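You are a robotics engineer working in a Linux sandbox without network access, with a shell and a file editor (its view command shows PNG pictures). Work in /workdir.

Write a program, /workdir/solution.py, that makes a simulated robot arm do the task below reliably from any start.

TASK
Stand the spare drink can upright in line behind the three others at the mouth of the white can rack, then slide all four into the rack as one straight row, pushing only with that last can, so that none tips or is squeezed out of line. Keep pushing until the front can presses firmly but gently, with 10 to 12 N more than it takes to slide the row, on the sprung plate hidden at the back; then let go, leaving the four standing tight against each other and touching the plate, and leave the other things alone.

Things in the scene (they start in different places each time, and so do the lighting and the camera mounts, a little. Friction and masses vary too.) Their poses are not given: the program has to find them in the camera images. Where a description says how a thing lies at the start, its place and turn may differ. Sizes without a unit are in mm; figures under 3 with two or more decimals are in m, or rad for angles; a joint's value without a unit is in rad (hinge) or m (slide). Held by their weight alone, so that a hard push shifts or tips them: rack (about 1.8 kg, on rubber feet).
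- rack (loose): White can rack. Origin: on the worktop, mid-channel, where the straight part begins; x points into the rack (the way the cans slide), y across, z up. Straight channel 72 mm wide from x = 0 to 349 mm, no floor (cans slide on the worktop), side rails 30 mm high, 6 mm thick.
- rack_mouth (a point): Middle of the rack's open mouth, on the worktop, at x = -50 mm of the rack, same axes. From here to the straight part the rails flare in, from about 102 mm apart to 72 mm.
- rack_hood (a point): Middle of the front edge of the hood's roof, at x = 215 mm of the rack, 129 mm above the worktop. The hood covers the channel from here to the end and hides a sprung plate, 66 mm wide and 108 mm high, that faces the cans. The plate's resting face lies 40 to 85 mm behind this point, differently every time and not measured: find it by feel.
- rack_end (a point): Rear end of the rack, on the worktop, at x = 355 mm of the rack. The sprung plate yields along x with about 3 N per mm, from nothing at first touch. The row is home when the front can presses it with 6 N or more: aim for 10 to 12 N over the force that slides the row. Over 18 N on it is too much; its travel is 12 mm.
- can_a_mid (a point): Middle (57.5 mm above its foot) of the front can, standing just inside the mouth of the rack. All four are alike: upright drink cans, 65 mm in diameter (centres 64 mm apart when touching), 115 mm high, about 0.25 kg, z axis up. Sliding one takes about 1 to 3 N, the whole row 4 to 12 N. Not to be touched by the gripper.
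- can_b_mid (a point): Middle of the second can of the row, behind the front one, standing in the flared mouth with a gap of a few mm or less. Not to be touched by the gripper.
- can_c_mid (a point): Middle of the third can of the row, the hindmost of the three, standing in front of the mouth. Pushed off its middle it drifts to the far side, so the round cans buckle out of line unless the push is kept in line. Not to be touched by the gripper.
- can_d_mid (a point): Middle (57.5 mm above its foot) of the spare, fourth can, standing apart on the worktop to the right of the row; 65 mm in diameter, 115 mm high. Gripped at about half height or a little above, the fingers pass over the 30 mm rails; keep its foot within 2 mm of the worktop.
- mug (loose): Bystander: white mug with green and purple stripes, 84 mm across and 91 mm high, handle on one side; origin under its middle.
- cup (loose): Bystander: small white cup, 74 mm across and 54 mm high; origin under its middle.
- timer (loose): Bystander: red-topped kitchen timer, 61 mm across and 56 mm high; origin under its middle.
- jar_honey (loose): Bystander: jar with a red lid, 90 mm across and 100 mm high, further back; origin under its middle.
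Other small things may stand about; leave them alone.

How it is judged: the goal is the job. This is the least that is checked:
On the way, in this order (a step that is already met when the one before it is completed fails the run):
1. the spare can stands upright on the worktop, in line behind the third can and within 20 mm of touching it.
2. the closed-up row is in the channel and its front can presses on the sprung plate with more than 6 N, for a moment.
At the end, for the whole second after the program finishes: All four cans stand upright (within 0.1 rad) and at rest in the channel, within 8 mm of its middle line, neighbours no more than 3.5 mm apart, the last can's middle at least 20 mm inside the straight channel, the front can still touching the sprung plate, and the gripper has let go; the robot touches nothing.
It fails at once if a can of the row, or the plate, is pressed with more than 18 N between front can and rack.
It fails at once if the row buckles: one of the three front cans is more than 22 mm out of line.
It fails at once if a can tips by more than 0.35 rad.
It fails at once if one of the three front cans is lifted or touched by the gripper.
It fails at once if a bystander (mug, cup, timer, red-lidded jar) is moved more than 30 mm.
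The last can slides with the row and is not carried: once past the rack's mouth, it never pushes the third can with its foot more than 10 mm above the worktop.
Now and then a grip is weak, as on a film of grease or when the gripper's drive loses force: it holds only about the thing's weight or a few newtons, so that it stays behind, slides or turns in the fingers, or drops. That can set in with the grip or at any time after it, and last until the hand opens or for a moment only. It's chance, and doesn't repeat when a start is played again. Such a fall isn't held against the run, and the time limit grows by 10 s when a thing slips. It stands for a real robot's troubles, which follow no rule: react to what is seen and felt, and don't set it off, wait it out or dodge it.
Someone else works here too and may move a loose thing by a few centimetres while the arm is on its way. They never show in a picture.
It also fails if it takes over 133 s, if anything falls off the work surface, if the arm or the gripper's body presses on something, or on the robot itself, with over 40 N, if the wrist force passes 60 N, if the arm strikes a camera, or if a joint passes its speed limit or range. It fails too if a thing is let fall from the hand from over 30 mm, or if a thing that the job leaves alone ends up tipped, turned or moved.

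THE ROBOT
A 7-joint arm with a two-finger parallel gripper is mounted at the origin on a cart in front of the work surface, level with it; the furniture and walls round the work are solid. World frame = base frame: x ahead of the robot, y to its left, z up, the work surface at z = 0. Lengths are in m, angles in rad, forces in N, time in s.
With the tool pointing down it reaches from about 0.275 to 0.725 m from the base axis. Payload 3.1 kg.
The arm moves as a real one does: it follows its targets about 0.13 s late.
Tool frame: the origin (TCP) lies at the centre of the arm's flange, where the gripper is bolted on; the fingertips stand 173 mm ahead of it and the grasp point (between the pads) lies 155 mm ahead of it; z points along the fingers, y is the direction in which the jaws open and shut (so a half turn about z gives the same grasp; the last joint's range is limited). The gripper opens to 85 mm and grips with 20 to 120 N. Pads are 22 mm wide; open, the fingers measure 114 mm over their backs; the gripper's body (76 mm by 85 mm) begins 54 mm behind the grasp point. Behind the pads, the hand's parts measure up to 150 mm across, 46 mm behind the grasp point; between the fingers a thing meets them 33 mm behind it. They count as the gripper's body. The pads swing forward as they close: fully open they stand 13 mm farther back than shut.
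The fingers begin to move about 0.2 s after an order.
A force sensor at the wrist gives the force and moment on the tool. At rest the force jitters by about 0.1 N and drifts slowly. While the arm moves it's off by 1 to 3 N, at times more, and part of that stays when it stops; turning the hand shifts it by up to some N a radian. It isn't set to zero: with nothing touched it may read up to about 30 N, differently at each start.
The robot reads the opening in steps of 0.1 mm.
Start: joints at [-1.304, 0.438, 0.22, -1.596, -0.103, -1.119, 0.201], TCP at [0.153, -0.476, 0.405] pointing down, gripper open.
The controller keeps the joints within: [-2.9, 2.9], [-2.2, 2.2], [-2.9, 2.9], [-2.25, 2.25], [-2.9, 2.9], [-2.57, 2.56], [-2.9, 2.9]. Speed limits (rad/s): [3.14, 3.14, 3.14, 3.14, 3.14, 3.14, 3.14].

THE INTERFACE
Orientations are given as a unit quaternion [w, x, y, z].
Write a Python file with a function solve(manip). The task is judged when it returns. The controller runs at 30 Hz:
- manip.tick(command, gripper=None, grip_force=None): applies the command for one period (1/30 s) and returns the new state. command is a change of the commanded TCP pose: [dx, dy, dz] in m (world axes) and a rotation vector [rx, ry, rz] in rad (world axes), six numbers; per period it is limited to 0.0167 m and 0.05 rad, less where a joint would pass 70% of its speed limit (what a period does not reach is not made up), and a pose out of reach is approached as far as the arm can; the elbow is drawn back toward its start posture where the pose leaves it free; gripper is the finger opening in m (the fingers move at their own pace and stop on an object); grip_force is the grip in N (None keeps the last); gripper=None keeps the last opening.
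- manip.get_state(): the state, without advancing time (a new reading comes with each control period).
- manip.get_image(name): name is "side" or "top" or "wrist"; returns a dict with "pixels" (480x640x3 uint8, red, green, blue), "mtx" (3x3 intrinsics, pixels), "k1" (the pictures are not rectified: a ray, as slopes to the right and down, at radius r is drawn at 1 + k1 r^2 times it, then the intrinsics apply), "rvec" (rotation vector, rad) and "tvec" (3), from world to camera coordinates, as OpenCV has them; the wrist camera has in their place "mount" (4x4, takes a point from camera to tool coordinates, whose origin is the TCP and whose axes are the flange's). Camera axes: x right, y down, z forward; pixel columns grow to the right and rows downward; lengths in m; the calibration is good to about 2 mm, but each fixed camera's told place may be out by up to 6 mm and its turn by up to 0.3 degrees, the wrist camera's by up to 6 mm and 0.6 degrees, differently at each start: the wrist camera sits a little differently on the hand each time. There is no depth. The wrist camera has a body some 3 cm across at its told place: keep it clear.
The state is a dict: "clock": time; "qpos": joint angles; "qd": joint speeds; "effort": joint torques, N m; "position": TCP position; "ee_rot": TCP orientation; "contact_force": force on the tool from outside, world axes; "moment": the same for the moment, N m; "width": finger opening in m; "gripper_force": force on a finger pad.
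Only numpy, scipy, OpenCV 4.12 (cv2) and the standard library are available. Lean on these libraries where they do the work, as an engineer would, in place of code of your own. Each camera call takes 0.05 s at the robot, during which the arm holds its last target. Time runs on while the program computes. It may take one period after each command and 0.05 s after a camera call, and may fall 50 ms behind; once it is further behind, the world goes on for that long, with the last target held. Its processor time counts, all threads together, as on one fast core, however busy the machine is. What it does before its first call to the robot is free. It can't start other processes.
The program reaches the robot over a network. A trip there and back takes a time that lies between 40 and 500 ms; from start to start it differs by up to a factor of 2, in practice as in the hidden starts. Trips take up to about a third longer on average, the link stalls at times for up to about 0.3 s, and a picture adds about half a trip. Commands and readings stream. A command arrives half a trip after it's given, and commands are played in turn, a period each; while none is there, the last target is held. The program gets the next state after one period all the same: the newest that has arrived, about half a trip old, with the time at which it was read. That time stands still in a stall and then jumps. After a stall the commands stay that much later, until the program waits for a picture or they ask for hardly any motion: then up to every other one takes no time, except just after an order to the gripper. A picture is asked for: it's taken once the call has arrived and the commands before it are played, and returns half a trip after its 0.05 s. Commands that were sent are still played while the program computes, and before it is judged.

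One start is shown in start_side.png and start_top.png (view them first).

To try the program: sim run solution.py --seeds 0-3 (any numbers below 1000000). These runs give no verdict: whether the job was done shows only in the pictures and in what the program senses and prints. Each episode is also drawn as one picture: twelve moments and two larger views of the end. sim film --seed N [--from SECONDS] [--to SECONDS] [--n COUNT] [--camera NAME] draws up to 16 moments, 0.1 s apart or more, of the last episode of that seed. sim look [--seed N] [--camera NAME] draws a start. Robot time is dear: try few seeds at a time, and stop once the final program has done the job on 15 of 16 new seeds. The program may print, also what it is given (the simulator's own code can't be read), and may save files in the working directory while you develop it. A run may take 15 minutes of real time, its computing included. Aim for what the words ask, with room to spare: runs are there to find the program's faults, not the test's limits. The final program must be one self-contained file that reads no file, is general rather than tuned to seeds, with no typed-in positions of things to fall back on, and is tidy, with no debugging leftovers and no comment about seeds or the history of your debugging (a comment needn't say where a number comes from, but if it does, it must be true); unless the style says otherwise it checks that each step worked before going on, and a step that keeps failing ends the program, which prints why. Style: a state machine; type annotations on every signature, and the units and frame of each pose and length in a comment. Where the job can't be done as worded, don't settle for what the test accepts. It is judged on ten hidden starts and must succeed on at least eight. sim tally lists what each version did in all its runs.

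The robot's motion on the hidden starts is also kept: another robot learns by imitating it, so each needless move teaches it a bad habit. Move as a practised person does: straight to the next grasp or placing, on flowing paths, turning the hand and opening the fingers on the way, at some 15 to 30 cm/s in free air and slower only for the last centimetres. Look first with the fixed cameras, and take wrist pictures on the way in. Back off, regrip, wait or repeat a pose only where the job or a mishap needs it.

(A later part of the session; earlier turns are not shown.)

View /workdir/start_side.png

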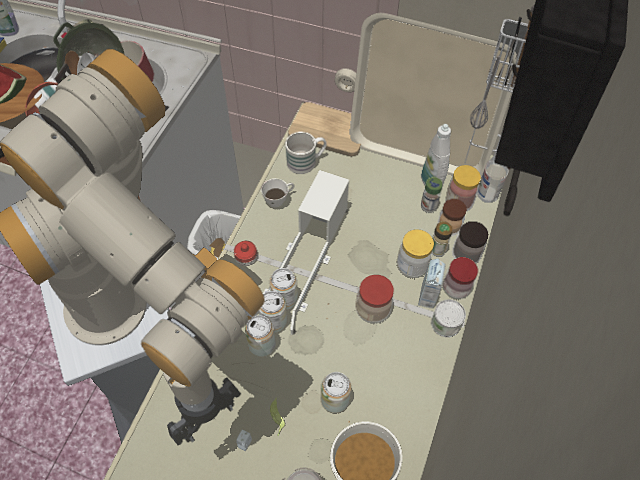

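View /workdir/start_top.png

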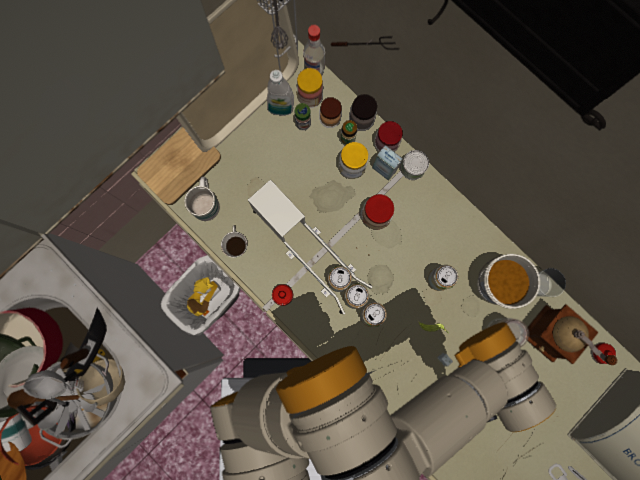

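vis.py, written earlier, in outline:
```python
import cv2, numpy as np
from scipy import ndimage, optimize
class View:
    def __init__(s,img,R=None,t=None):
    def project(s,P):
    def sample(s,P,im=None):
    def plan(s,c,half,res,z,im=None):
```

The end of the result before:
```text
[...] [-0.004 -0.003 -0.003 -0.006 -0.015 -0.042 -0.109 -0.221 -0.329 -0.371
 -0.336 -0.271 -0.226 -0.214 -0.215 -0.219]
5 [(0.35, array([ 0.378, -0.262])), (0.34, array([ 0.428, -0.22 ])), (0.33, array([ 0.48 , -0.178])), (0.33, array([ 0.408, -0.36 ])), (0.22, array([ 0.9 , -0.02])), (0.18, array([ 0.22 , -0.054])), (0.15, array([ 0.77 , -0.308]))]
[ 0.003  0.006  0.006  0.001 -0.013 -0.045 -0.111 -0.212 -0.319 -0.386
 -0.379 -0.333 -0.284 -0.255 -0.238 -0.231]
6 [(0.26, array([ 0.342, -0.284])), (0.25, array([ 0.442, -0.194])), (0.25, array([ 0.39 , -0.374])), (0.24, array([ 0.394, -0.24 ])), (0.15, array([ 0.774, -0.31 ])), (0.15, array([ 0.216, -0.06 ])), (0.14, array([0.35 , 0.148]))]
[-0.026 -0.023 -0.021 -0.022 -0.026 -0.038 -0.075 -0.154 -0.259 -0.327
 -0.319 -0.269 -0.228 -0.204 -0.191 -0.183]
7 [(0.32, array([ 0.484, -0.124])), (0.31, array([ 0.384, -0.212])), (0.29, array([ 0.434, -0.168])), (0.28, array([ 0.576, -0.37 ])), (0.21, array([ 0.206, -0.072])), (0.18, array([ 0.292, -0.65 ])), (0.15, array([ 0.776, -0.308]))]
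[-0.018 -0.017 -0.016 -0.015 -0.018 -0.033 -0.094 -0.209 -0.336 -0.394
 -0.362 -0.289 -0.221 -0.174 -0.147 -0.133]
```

```bash
cd /workdir; cat > t2.py <<'E'
from vis import *; import pickle
np.set_printoptions(precision=1,suppress=True)
ims=[]
for k in range(8):
    d=pickle.load(open(f'data/g{k}.pkl','rb')); M=np.linalg.inv(d['wrist']['mount']); v=View(d['wrist'],M[:3,:3],M[:3,3])
    P=np.array([[x,s*y,z] for s in(-1,1) for x in (.011,-.011) for y in (.0427,.0492) for z in (.160,.1225)])
    u=v.project(P); 
    if k==0: print(np.c_[P*1000,u])
    im=cv2.resize((255*(v.px[300:,130:630,::-1]/255)**.5).astype('u1'),None,fx=2,fy=2,interpolation=cv2.INTER_CUBIC)
    for p in u: cv2.circle(im,(int((p[0]-130)*2),int((p[1]-300)*2)),3,(0,0,255),-1)
    ims.append(im)
cv2.imwrite('pics/w.png',np.vstack([np.hstack(ims[i:i+2]) for i in (0,2,4,6)]))
E
python3 t2.py
```

View /workdir/pics/w.png

```text
[[ 11.  -42.7 160.  221.8 321.4]
 [ 11.  -42.7 122.5 191.6 396.5]
 [ 11.  -49.2 160.  201.2 321.2]
 [ 11.  -49.2 122.5 164.9 395.9]
 [-11.  -42.7 160.  226.7 380.7]
 [-11.  -42.7 122.5 200.6 466.6]
 [-11.  -49.2 160.  207.2 380.4]
 [-11.  -49.2 122.5 175.8 465.9]
 [ 11.   42.7 160.  494.2 320.8]
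 [ 11.   42.7 122.5 546.2 394.1]
 [ 11.   49.2 160.  514.1 320.5]
 [ 11.   49.2 122.5 571.4 393.1]
 [-11.   42.7 160.  485.3 379.7]
 [-11.   42.7 122.5 530.4 463.5]
 [-11.   49.2 160.  504.3 379.2]
 [-11.   49.2 122.5 554.  462.2]]
```

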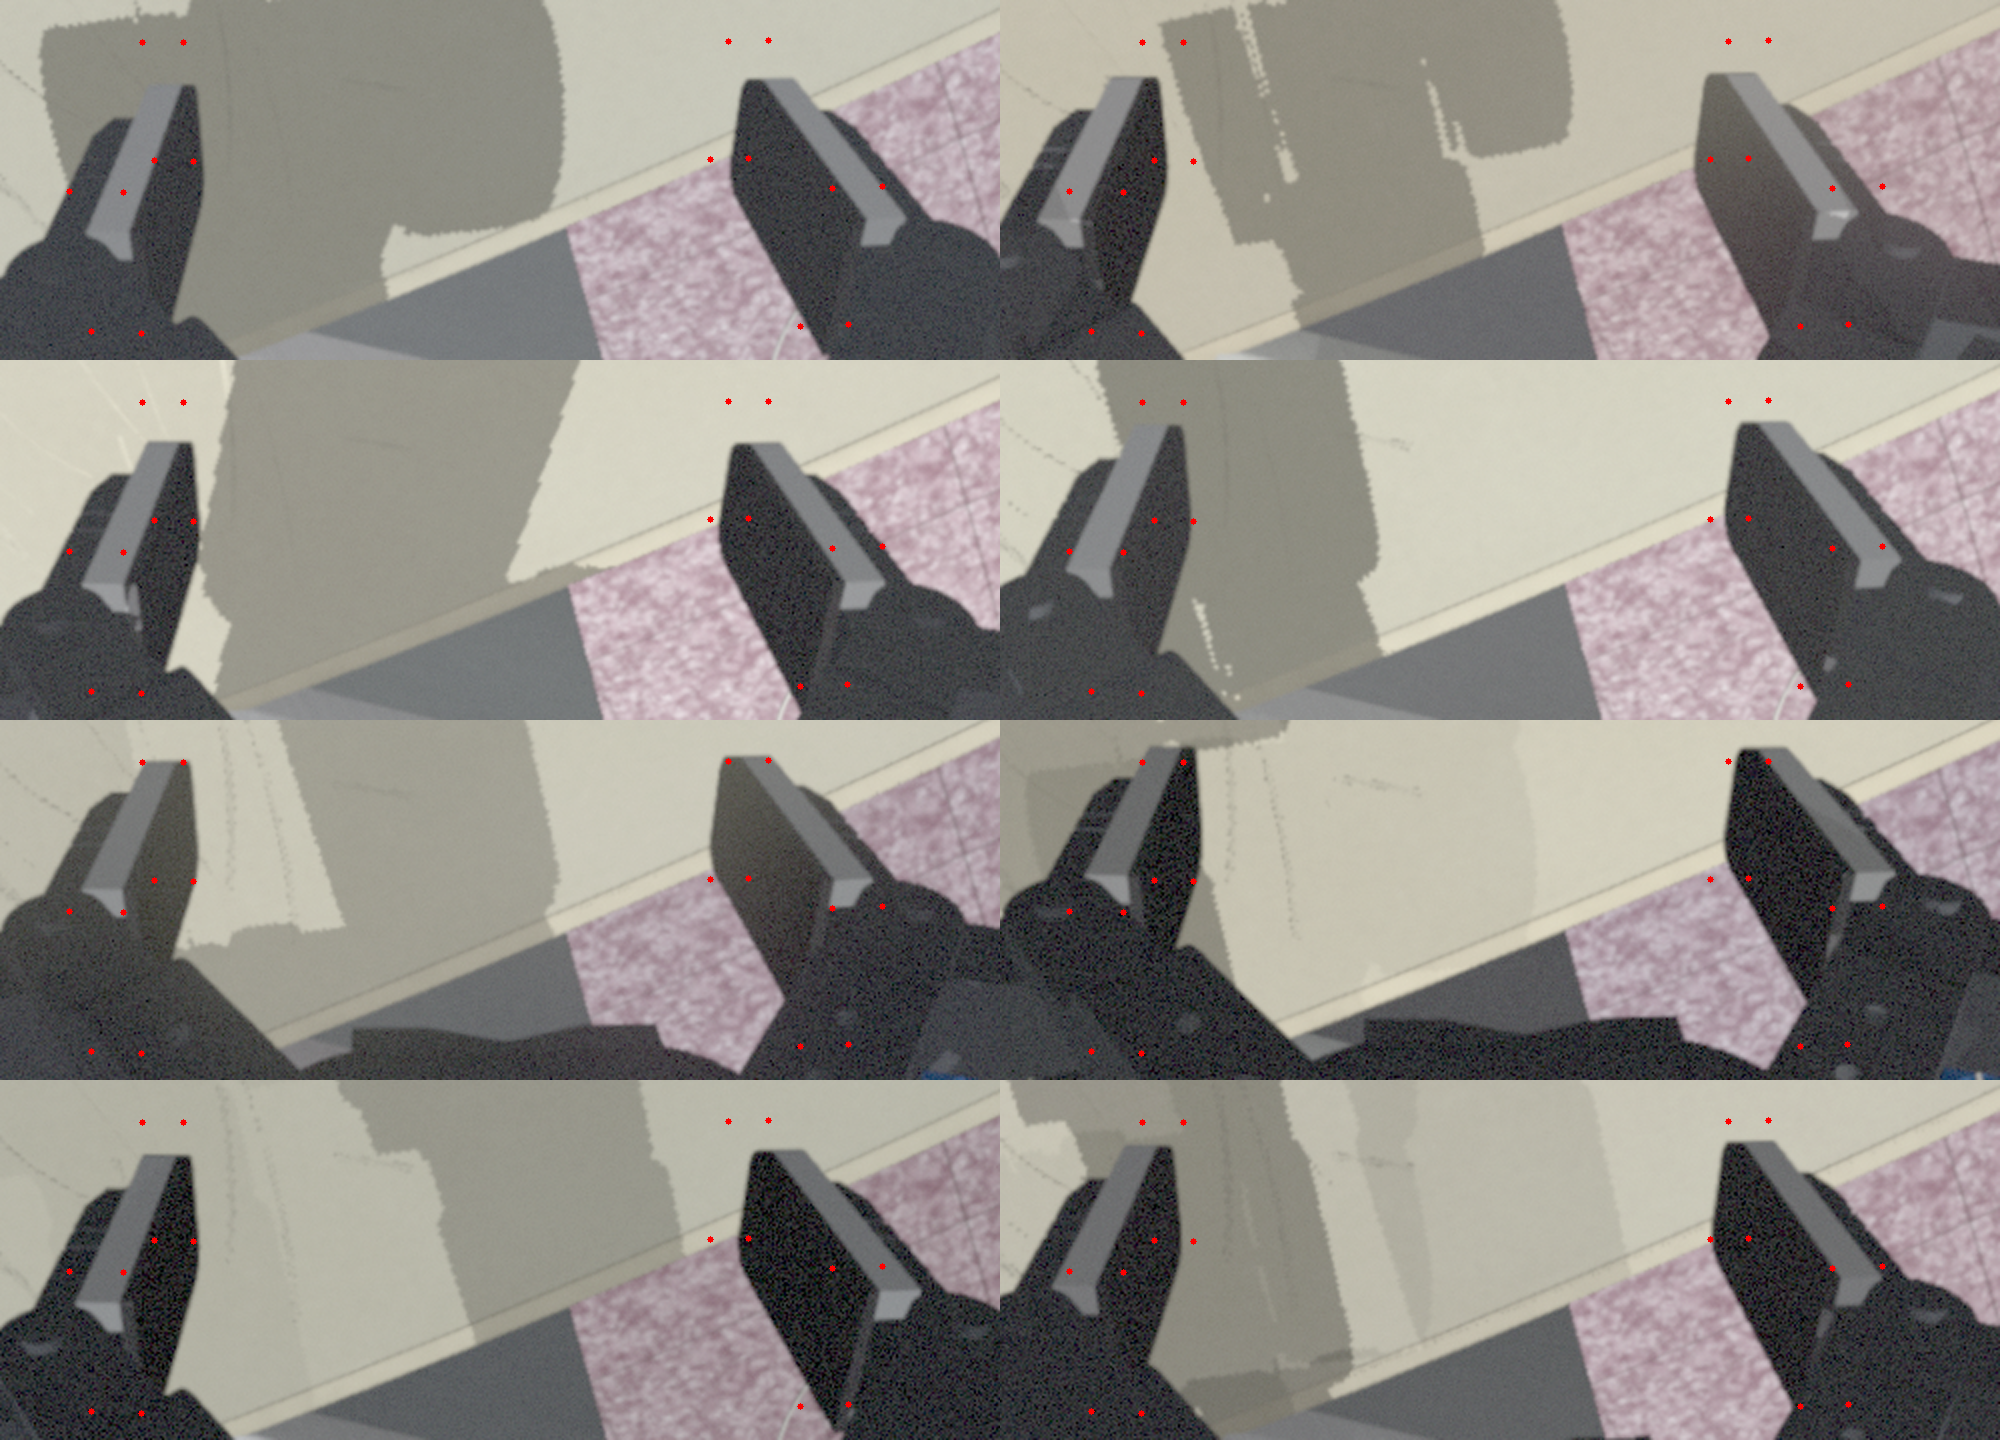

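```bash
cd /workdir; cat > logwrap.py <<'E'

import pickle as _pk, glob as _gl
class _Log:
    def __init__(s,m): s.m=m; s.T=[]; s.I=[]; s.N=[]
    def tick(s,c,gripper=None,grip_force=None):
        r=s.m.tick(c,gripper=gripper,grip_force=grip_force); s.T.append((np.array(c,float),gripper,r)); return r
    def get_state(s): return s.m.get_state()
    def get_image(s,n):
        r=s.m.get_image(n); s.I.append((n,len(s.T),r,s.m.get_state())); return r
_solve=solve
def solve(manip):
    L=_Log(manip)
    try:
        _solve(L)
        if FINAL_PIC: L.get_image('wrist'); L.get_image('top'); L.get_image('side')
    finally:
        k=len(_gl.glob('data/r*.pkl')); _pk.dump(dict(T=L.T,I=L.I),open(f'data/r{k}.pkl','wb')); print('log',k)
FINAL_PIC=True
E
cat > ex_body.py <<'E'
from scipy.spatial.transform import Rotation as Ro
def rot(s): return Ro.from_quat(s['ee_rot'],scalar_first=True)
def down(y): return Ro.from_euler('xz',[np.pi,y])
def solve(m):
    np.set_printoptions(precision=4,suppress=True)
    top=View(m.get_image('top')); s=m.get_state()
    L=[p for _,p in lids(top,(.45,-.25),.3)[:4]]
    D=np.array([[np.linalg.norm(a-b) for a in L] for b in L]); k=np.argmax(np.sort(D,1)[:,1]); d=L.pop(k)
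    a,b,c=sorted(L,key=lambda p:-p[0]); u=(a-c)/np.linalg.norm(a-c); yaw=np.arctan2(u[1],u[0]); print(a,b,c,d,yaw)
    st=dict(p=s['position'].copy(),R=rot(s),s=s)
    def wait(n,**k):
        for _ in range(n): st['s']=m.tick(np.zeros(6),**k)
    def go(p,R,T,lin=False,stop=None):
        p0=st['p'].copy(); rv=(R*st['R'].inv()).as_rotvec(); n=int(T*30); t=np.linspace(0,1,n+1); f=t if lin else t**3*(10-15*t+6*t*t)
        for df in np.diff(f):
            st['s']=m.tick(np.r_[(p-p0)*df,rv*df]); st['p']=st['p']+(p-p0)*df
            if stop and stop(st['s']): break
        st['R']=R
    def err(n):
        s=m.get_state(); print(n,round(s['clock'],2),s['position']-st['p'],(rot(s)*st['R'].inv()).as_rotvec(),s['contact_force'],s['width'],s['gripper_force'],s['qpos'])
    def wrist():
        im=m.get_image('wrist'); s=m.get_state(); T=np.eye(4); T[:3,:3]=rot(s).as_matrix(); T[:3,3]=s['position']
        M=np.linalg.inv(T@im['mount']); return View(im,M[:3,:3],M[:3,3])
    def fix(): 
        s=m.get_state(); st['p']=s['position'].copy(); st['R']=rot(s)
    R=down(yaw)
    go(np.r_[d,.31],R,3); wait(10); err('hover'); v=wrist(); fix()
    d2=lids(v,d,.06)[0][1]; print(d2-d); off=d2-d
    go(np.r_[d2,.245],R,1.2); wait(15); err('down')
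    wait(45,gripper=.06,grip_force=80); err('grip'); wrist()
    go(np.r_[d2,.26],R,.6); wait(10); err('lift')
    e=c+off-u*.076
    go(np.r_[e-u*.03+np.array([u[1],-u[0]])*.08,.26],R,1.5); go(np.r_[e,.26],R,1.); wait(10); err('over'); v=wrist()
    F0=st['s']['contact_force'].copy()
    go(np.r_[e,.243],R,3,True,lambda s:s['contact_force'][2]-F0[2]>3); wait(20); err('set')
    go(st['p']+[0,0,.0025],R,.4); wait(20); err('hover'); wrist()
    for i in range(3):
        go(st['p']+np.r_[u*.04,0],R,1.6); wait(10); err('push'); wrist()
    wait(30,gripper=.085); go(st['p']+[0,0,.08],R,1)
E
cat vis.py ex_body.py logwrap.py > ex.py; time sim run ex.py --seeds 0-0; ls pics
```

```text
seed 0: stopped at 16.28 s: the force at the wrist passed 60 N (16.28 s)
  peaks (forces smoothed over 0.04 s; joint_speed as a share of its limit): {'wrist_N': 60.58, 'joint_speed': 0.25}
  printed:
    [ 0.496 -0.09 ] [ 0.44 -0.13] [ 0.39  -0.174] [ 0.492 -0.42 ] 0.6701220374264963
    hover 3.77 [ 0.0004 -0.0008  0.0066] [ 0.0062 -0.0145 -0.0056] [  0.4714   4.1799 -12.5938] 0.085408 0.0 [-0.9774  0.786   0.6439 -1.2912 -0.4593 -1.2026 -0.9822]
    [-0.004 -0.002]
    down 6.13 [-0.0005 -0.0002 -0.    ] [-0.0022  0.0019  0.0022] [ -0.0635   3.7122 -12.6402] 0.085408 0.0 [-0.8808  0.8918  0.4668 -1.2894 -0.4174 -1.056  -1.031 ]
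    grip 7.64 [ 0.0006 -0.0005  0.0009] [-0.0019 -0.003  -0.0002] [ 1.8741  3.0445 -7.4415] 0.062152 88.09588573873043 [-0.8463  0.9012  0.4103 -1.2568 -0.3681 -1.0527 -1.0646]
    lift 9.23 [-0.0001  0.0004 -0.0073] [ 0.0037  0.0011 -0.0002] [ -0.0573   3.9768 -15.4364] 0.062152 87.42557549849153 [-0.8357  0.8957  0.3939 -1.2415 -0.3452 -1.0726 -1.08  ]
    over 12.08 [ 0.0028 -0.007   0.0006] [-0.0004 -0.0015  0.0027] [  0.1879   4.6149 -15.5819] 0.062152 87.43874609470367 [-0.553   0.518   0.102  -2.06   -0.0936 -0.5664 -1.0578]
    log 0
seed 0 drawn, picture: /workdir/pics/film_9_0.png
1 run
all_side.png
all_top.png
film_9_0.png
look_1.png
o.png
ow.png
w.png
z_side.png
z_top.png

real	0m41.330s
user	0m0.051s
sys	0m0.000s
```

View /workdir/pics/film_9_0.png

```bash
cd /workdir; cat > plot.py <<'E'
import cv2,numpy as np
COL=[(0,0,220),(0,150,0),(220,0,0),(0,150,200),(150,0,150),(150,150,0),(0,0,0)]
def plot(panels,path,W=1500,H=220):
    out=[]
    for name,x,ys in panels:
        im=np.full((H,W,3),255,'u1'); ys=np.asarray(ys,float); ys=ys.reshape(len(x),-1)
        lo,hi=np.nanmin(ys),np.nanmax(ys); hi+=1e-9; x0,x1=np.min(x),np.max(x)
        def ticks(a,b,n):
            s=10**np.floor(np.log10((b-a)/n)); s*=[k for k in (1,2,5,10) if (b-a)/(s*k)<=n][0]; return np.arange(np.ceil(a/s)*s,b,s)
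        X=lambda v:60+(v-x0)/(x1-x0)*(W-70); Y=lambda v:H-15-(v-lo)/(hi-lo)*(H-30)
        for v in ticks(lo,hi,8): cv2.line(im,(60,int(Y(v))),(W,int(Y(v))),(225,)*3); cv2.putText(im,f'{v:.4g}',(0,int(Y(v))+4),0,.4,(0,0,0))
        for v in ticks(x0,x1,25): cv2.line(im,(int(X(v)),0),(int(X(v)),H),(225,)*3); cv2.putText(im,f'{v:.4g}',(int(X(v)),H-2),0,.4,(0,0,0))
        for y,c in zip(ys.T,COL): cv2.polylines(im,[np.c_[X(x),Y(y)].astype('i4')],False,c,1,cv2.LINE_AA)
        cv2.putText(im,name,(70,14),0,.5,(0,0,0)); out.append(im)
    cv2.imwrite(path,np.vstack(out))
E
cat > lg.py <<'E'
import pickle,sys,numpy as np,cv2
from plot import plot
def load(k):
    d=pickle.load(open(f'data/r{k}.pkl','rb')); T=d['T']
    A={n:np.array([t[2][n] for t in T]) for n in T[0][2]}; A['cmd']=np.array([t[0] for t in T]); A['I']=d['I']; return A
def pics(A,path='pics/w.png',name='wrist'):
    ims=[i[2]['pixels'][...,::-1] for i in A['I'] if i[0]==name]
    while len(ims)%3: ims.append(ims[0]*0)
    cv2.imwrite(path,np.vstack([np.hstack(ims[i:i+3]) for i in range(0,len(ims),3)]))
if __name__=='__main__':
    A=load(sys.argv[1]); t=A['clock']; c=np.cumsum(A['cmd'][:,:3],0)+A['position'][0]
    plot([('pos',t,A['position']),('z',t,np.c_[A['position'][:,2],c[:,2]]),('pos-cmd mm',t,np.clip((A['position']-c)*1e3,-15,15)),('F',t,np.clip(A['contact_force']-A['contact_force'][0],-20,20)),('M',t,A['moment']-A['moment'][0]),('qd',t,A['qd']),('w,gf',t,np.c_[A['width']*1e3,A['gripper_force']])],'pics/p.png')
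    pics(A)
E
python3 lg.py 0
```

View /workdir/pics/p.png

View /workdir/pics/w.png

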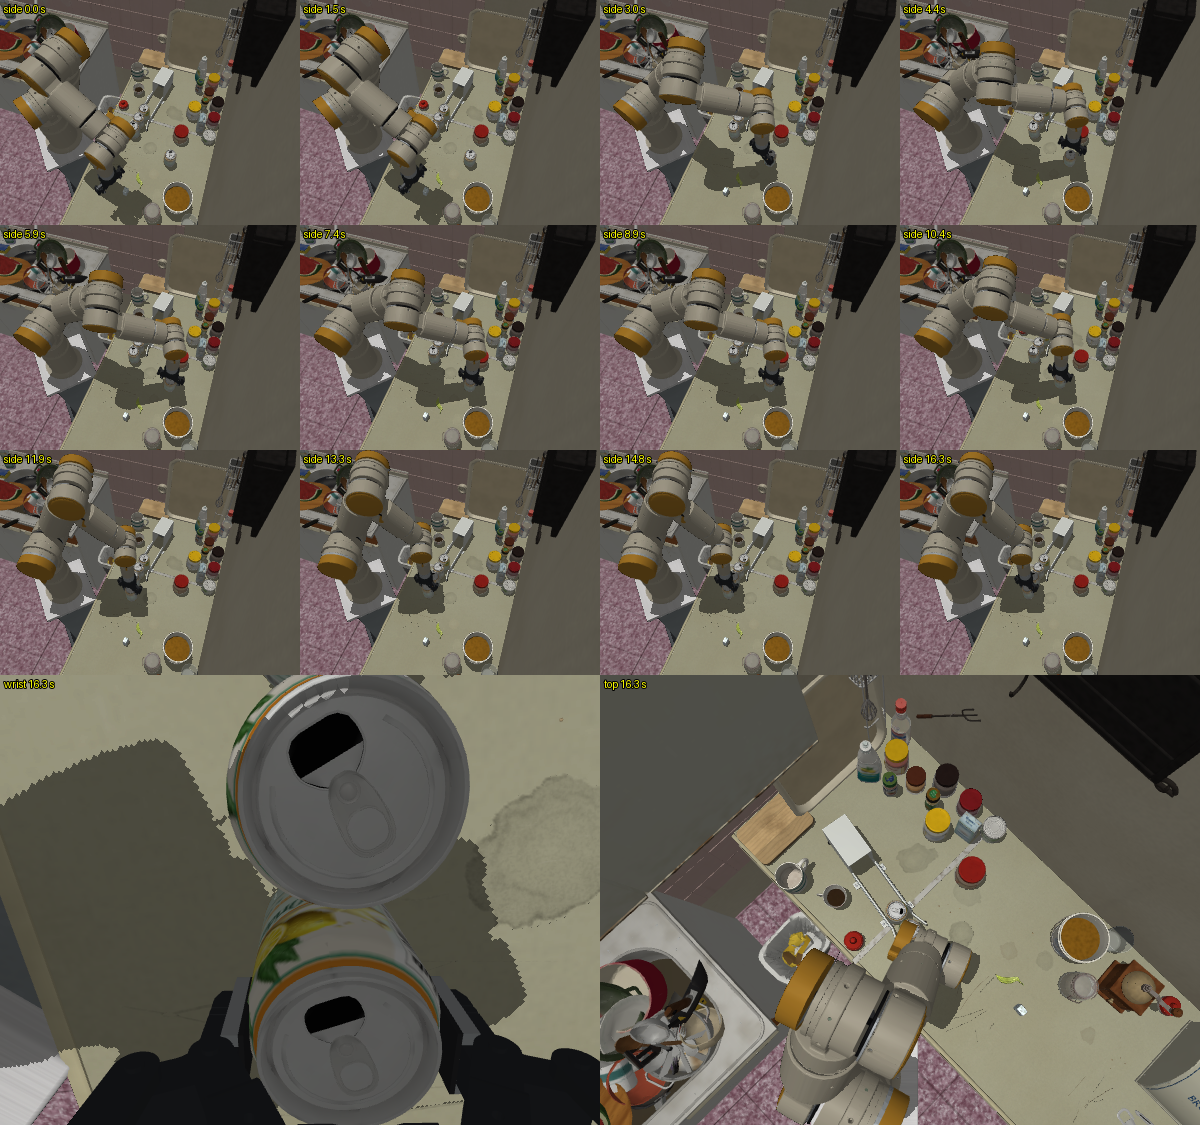

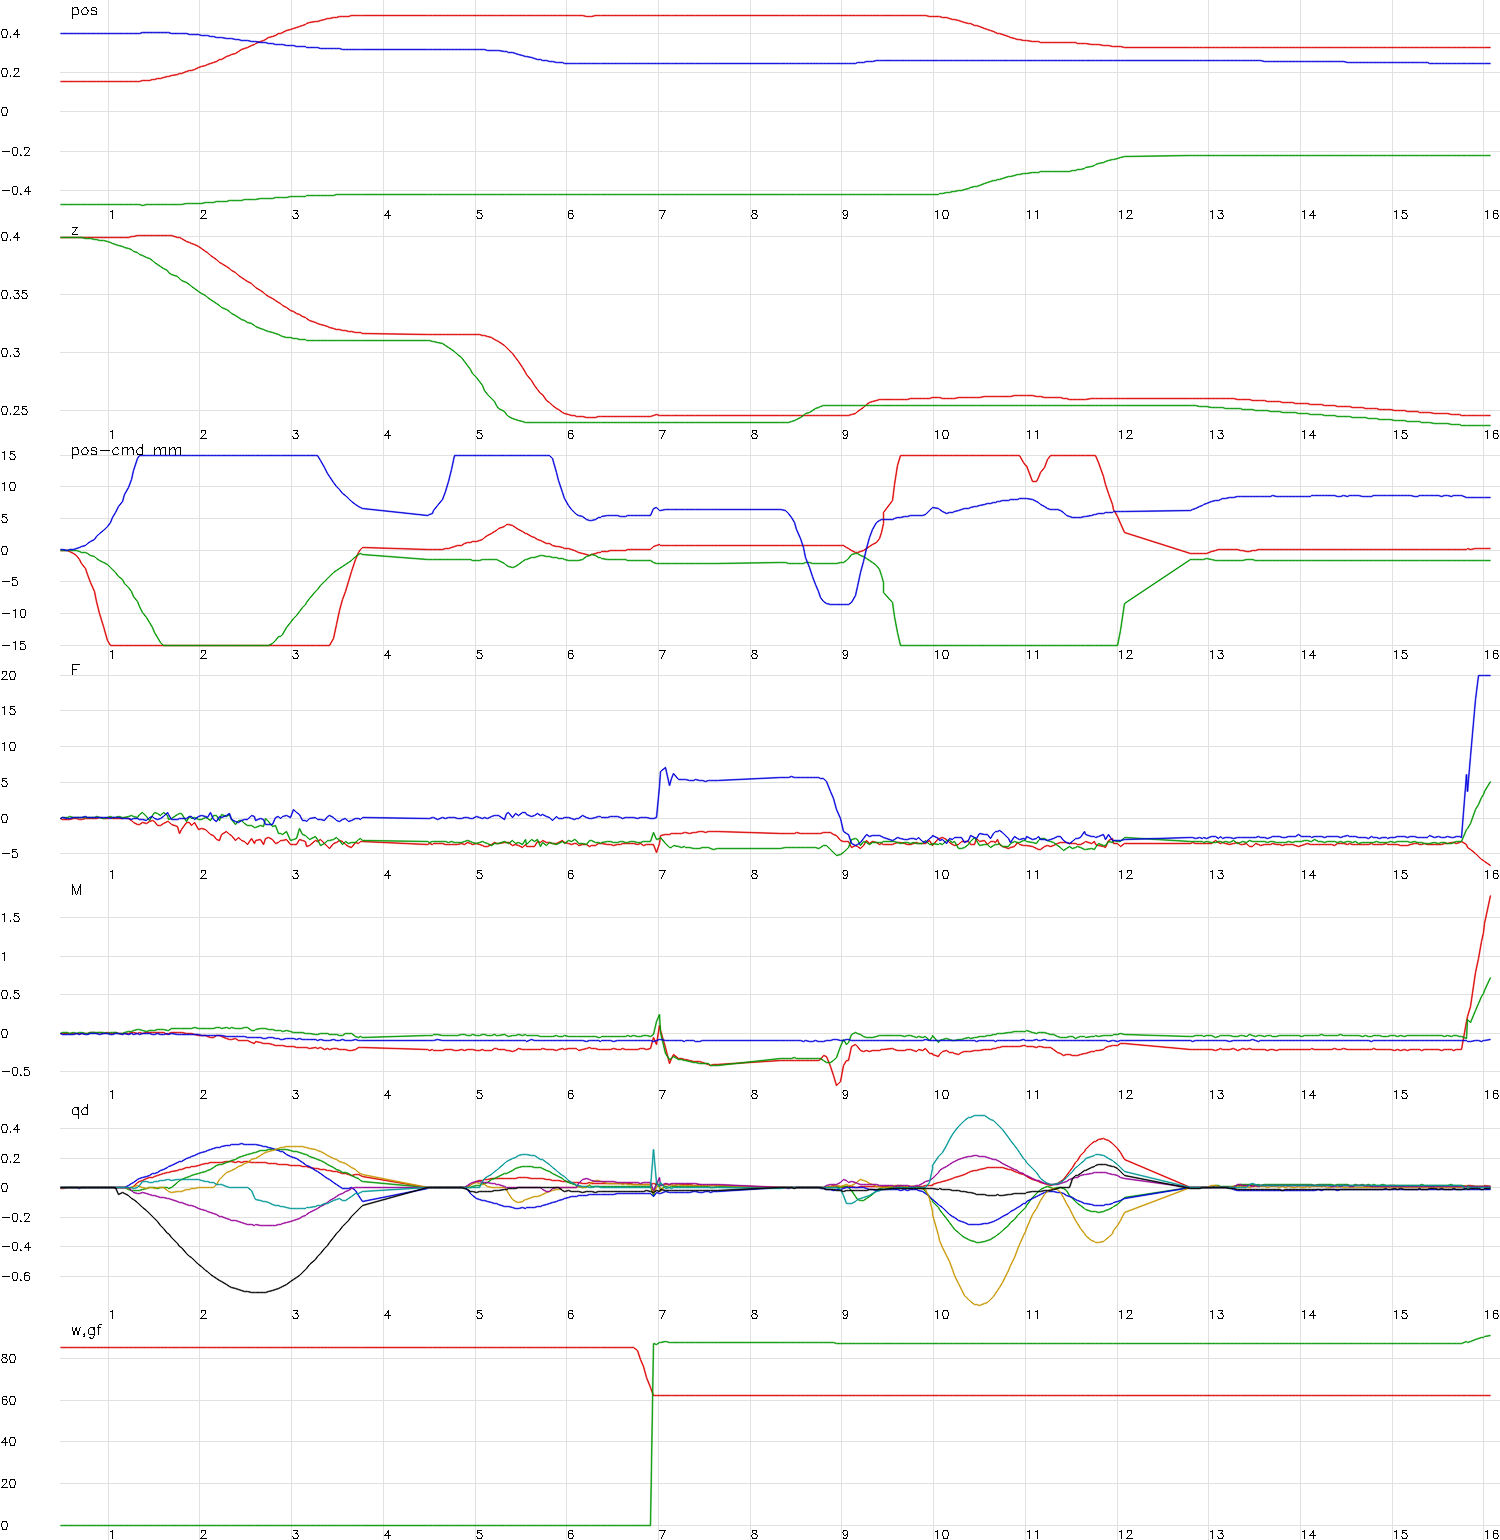

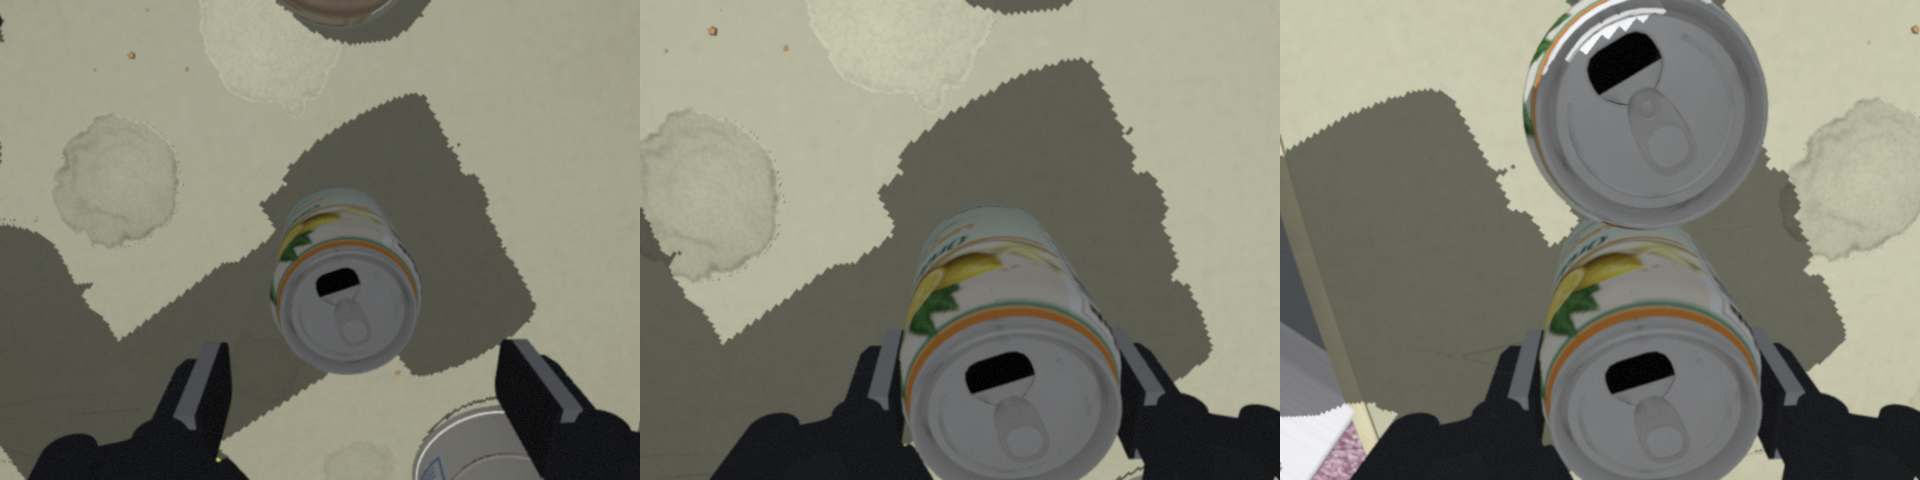

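```bash
cd /workdir; cat > t3.py <<'E'
from vis import *; import pickle,time
np.set_printoptions(precision=1,suppress=True)
def tow(pose,P):
    c,s=np.cos(pose[2]),np.sin(pose[2]); return P@np.array([[c,s,0],[-s,c,0],[0,0,1]])+[pose[0],pose[1],0]
def pts():
    P=[];W=[]
    for s in(-1,1):
        for x in np.linspace(.05,.2,16):
            for y,w in((.039,1),(.030,-.5),(.048,-.5)): P.append((x,s*y,.02));W.append(w)
        for x in np.linspace(.225,.345,8):
            for y,w in((.038,.5),(.048,-.5)): P.append((x,s*y,.129));W.append(w)
    for y in np.linspace(-.025,.025,8):
        for x,w in((.219,1),(.211,-1),(.351,1),(.359,-1)): P.append((x,y,.129));W.append(w)
    return np.array(P),np.array(W)
P,W=pts(); ims=[];ims2=[]
for k in range(8):
    d=pickle.load(open(f'data/g{k}.pkl','rb')); v=View(d['top'])
    L=[p for _,p in lids(v,(.45,-.25),.3)[:4]]
    D=np.array([[np.linalg.norm(a-b) for a in L] for b in L]); dd=L.pop(np.argmax(np.sort(D,1)[:,1]))
    a,b,c=sorted(L,key=lambda p:-p[0]); u=(a-c)/np.linalg.norm(a-c); yaw=np.arctan2(u[1],u[0])
    B=cv2.GaussianBlur(np.clip(v.blue,-.25,0),(0,0),.8)
    f=lambda q:-(v.sample(tow(q,P)[None],B)[0]@W)
    G=[np.r_[a-u*x+np.array([-u[1],u[0]])*y,yaw+t] for x in(.01,.02,.03) for y in(-.004,0,.004) for t in np.arange(-.12,.12,.015)]
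    q=min(G,key=f); r=optimize.minimize(f,q,method='Nelder-Mead',options=dict(initial_simplex=q+np.r_[np.zeros((1,3)),np.diag([.003,.003,.01])],xatol=1e-4)); q=r.x
    cs,sn=np.cos(q[2]),np.sin(q[2])
    print(k,np.r_[q[:2]*1e3,np.degrees(q[2])],round(r.fun,1),((np.array([a,b,c,dd])-q[:2])@np.array([[cs,-sn],[sn,cs]])*1e3).tolist().__class__(np.round((np.array([a,b,c,dd])-q[:2])@np.array([[cs,-sn],[sn,cs]])*1e3).tolist()))
    X,Y=np.meshgrid(np.arange(-.15,.4,.0005),np.arange(.08,-.08,-.0005))
    ims.append(v.sample(tow(q,np.stack([X,Y,X*0+.129],-1)),v.px));ims2.append(v.sample(tow(q,np.stack([X,Y,X*0+.03],-1)),v.px))
o=np.vstack([np.mean(ims,0),np.mean(ims2,0),ims2[2]]).astype('u1')[...,::-1].copy()
for j in range(3):
  for x in(-.05,0,.215,.355): o[j*320:j*320+320:4,int(round((x+.15)/.0005))]=(0,0,255)
  for y in(-.042,-.036,.036,.042): o[j*320+int(round((.08-y)/.0005)),::4]=(0,0,255)
cv2.imwrite('pics/o.png',o)
E
python3 t3.py
```

View /workdir/pics/o.png

```text
0 [ 473.3 -111.    36.5] -9.0 [[31.0, 3.0], [-38.0, 4.0], [-104.0, -1.0], [-169.0, -260.0]]
1 [ 476.8 -212.7   53.5] -5.7 [[29.0, -0.0], [-37.0, -2.0], [-104.0, 4.0], [-93.0, -142.0]]
2 [ 412.5 -297.4   38. ] -8.6 [[27.0, 3.0], [-38.0, 4.0], [-105.0, 3.0], [88.0, -143.0]]
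3 [ 448.5 -150.3   47.3] -7.7 [[28.0, 2.0], [-38.0, 1.0], [-105.0, 5.0], [-118.0, -237.0]]
4 [ 473.9 -226.    37.1] -8.7 [[30.0, -0.0], [-34.0, 1.0], [-103.0, 3.0], [-146.0, -230.0]]
5 [ 458.4 -198.7   41.2] -9.8 [[30.0, 1.0], [-37.0, 4.0], [-102.0, 5.0], [-144.0, -88.0]]
6 [ 423.  -215.6   43.6] -7.9 [[29.0, 2.0], [-38.0, 2.0], [-106.0, 6.0], [-133.0, -92.0]]
7 [ 464.6 -146.    40.8] -9.6 [[29.0, 4.0], [-38.0, 3.0], [-104.0, 3.0], [-62.0, -242.0]]
```

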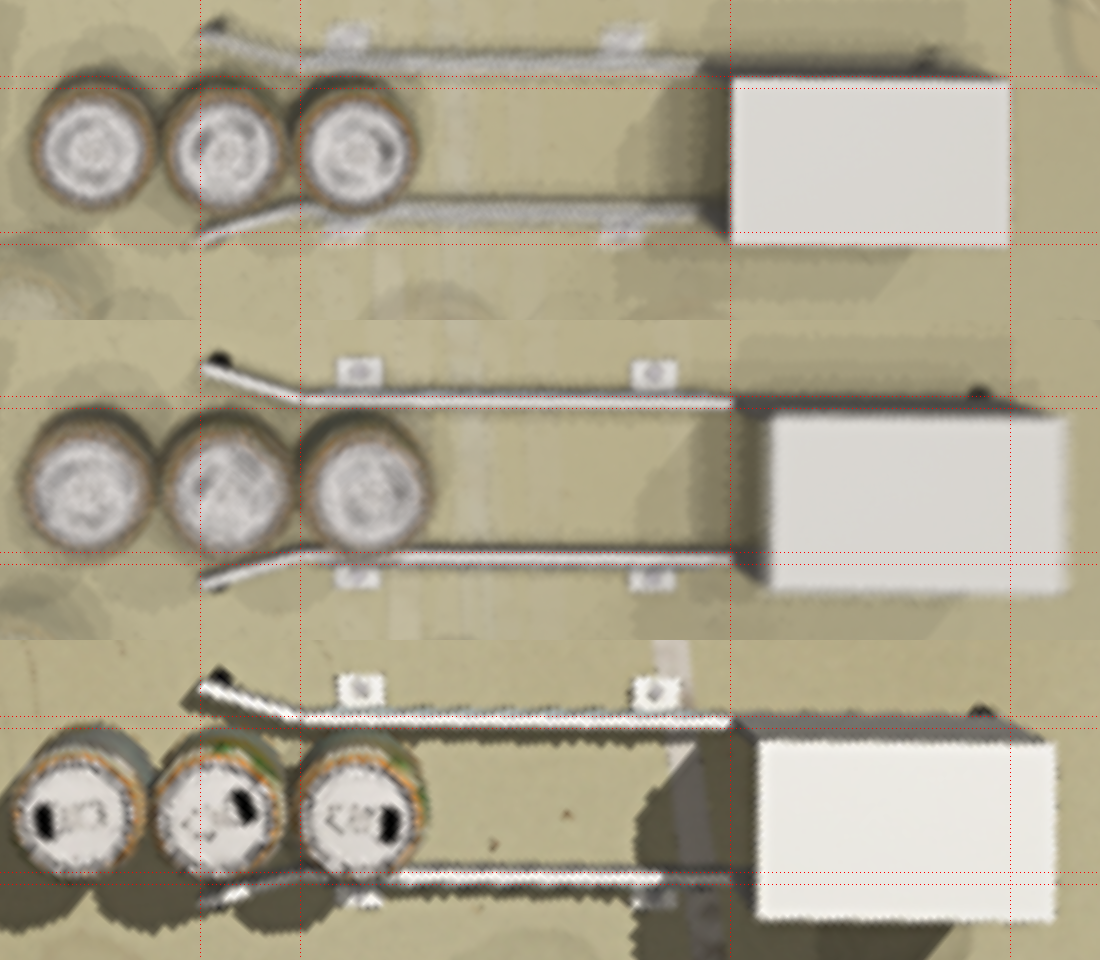

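```bash
cd /workdir; cat > t4.py <<'E'
from vis import *; from lg import *
from scipy.spatial.transform import Rotation as Ro
A=load(0); ims=[];b=[]
for n,i,im,s in A['I'][1:]:
    T=np.eye(4); T[:3,:3]=Ro.from_quat(s['ee_rot'],scalar_first=True).as_matrix(); T[:3,3]=s['position']
    M=np.linalg.inv(T@im['mount']); v=View(im,M[:3,:3],M[:3,3])
    cs=[(s['position'][:2],.115+(s['position'][2]-.2459 if s['width']<.07 else 0))]
    if len(ims)==2: cs.append((s['position'][:2]+.076*T[:2,0],.115))
    for c,z in cs:
        ims.append(v.plan(c,.05,.0002,z,v.px)[0][...,::-1]); b.append(cv2.cvtColor(np.clip(np.nan_to_num(v.plan(c,.05,.0002,z)[0])*300+200,0,255).astype('u1'),8))
cv2.imwrite('pics/o.png',np.vstack([np.hstack(ims),np.hstack(b)]))
E
python3 t4.py
```

View /workdir/pics/o.png

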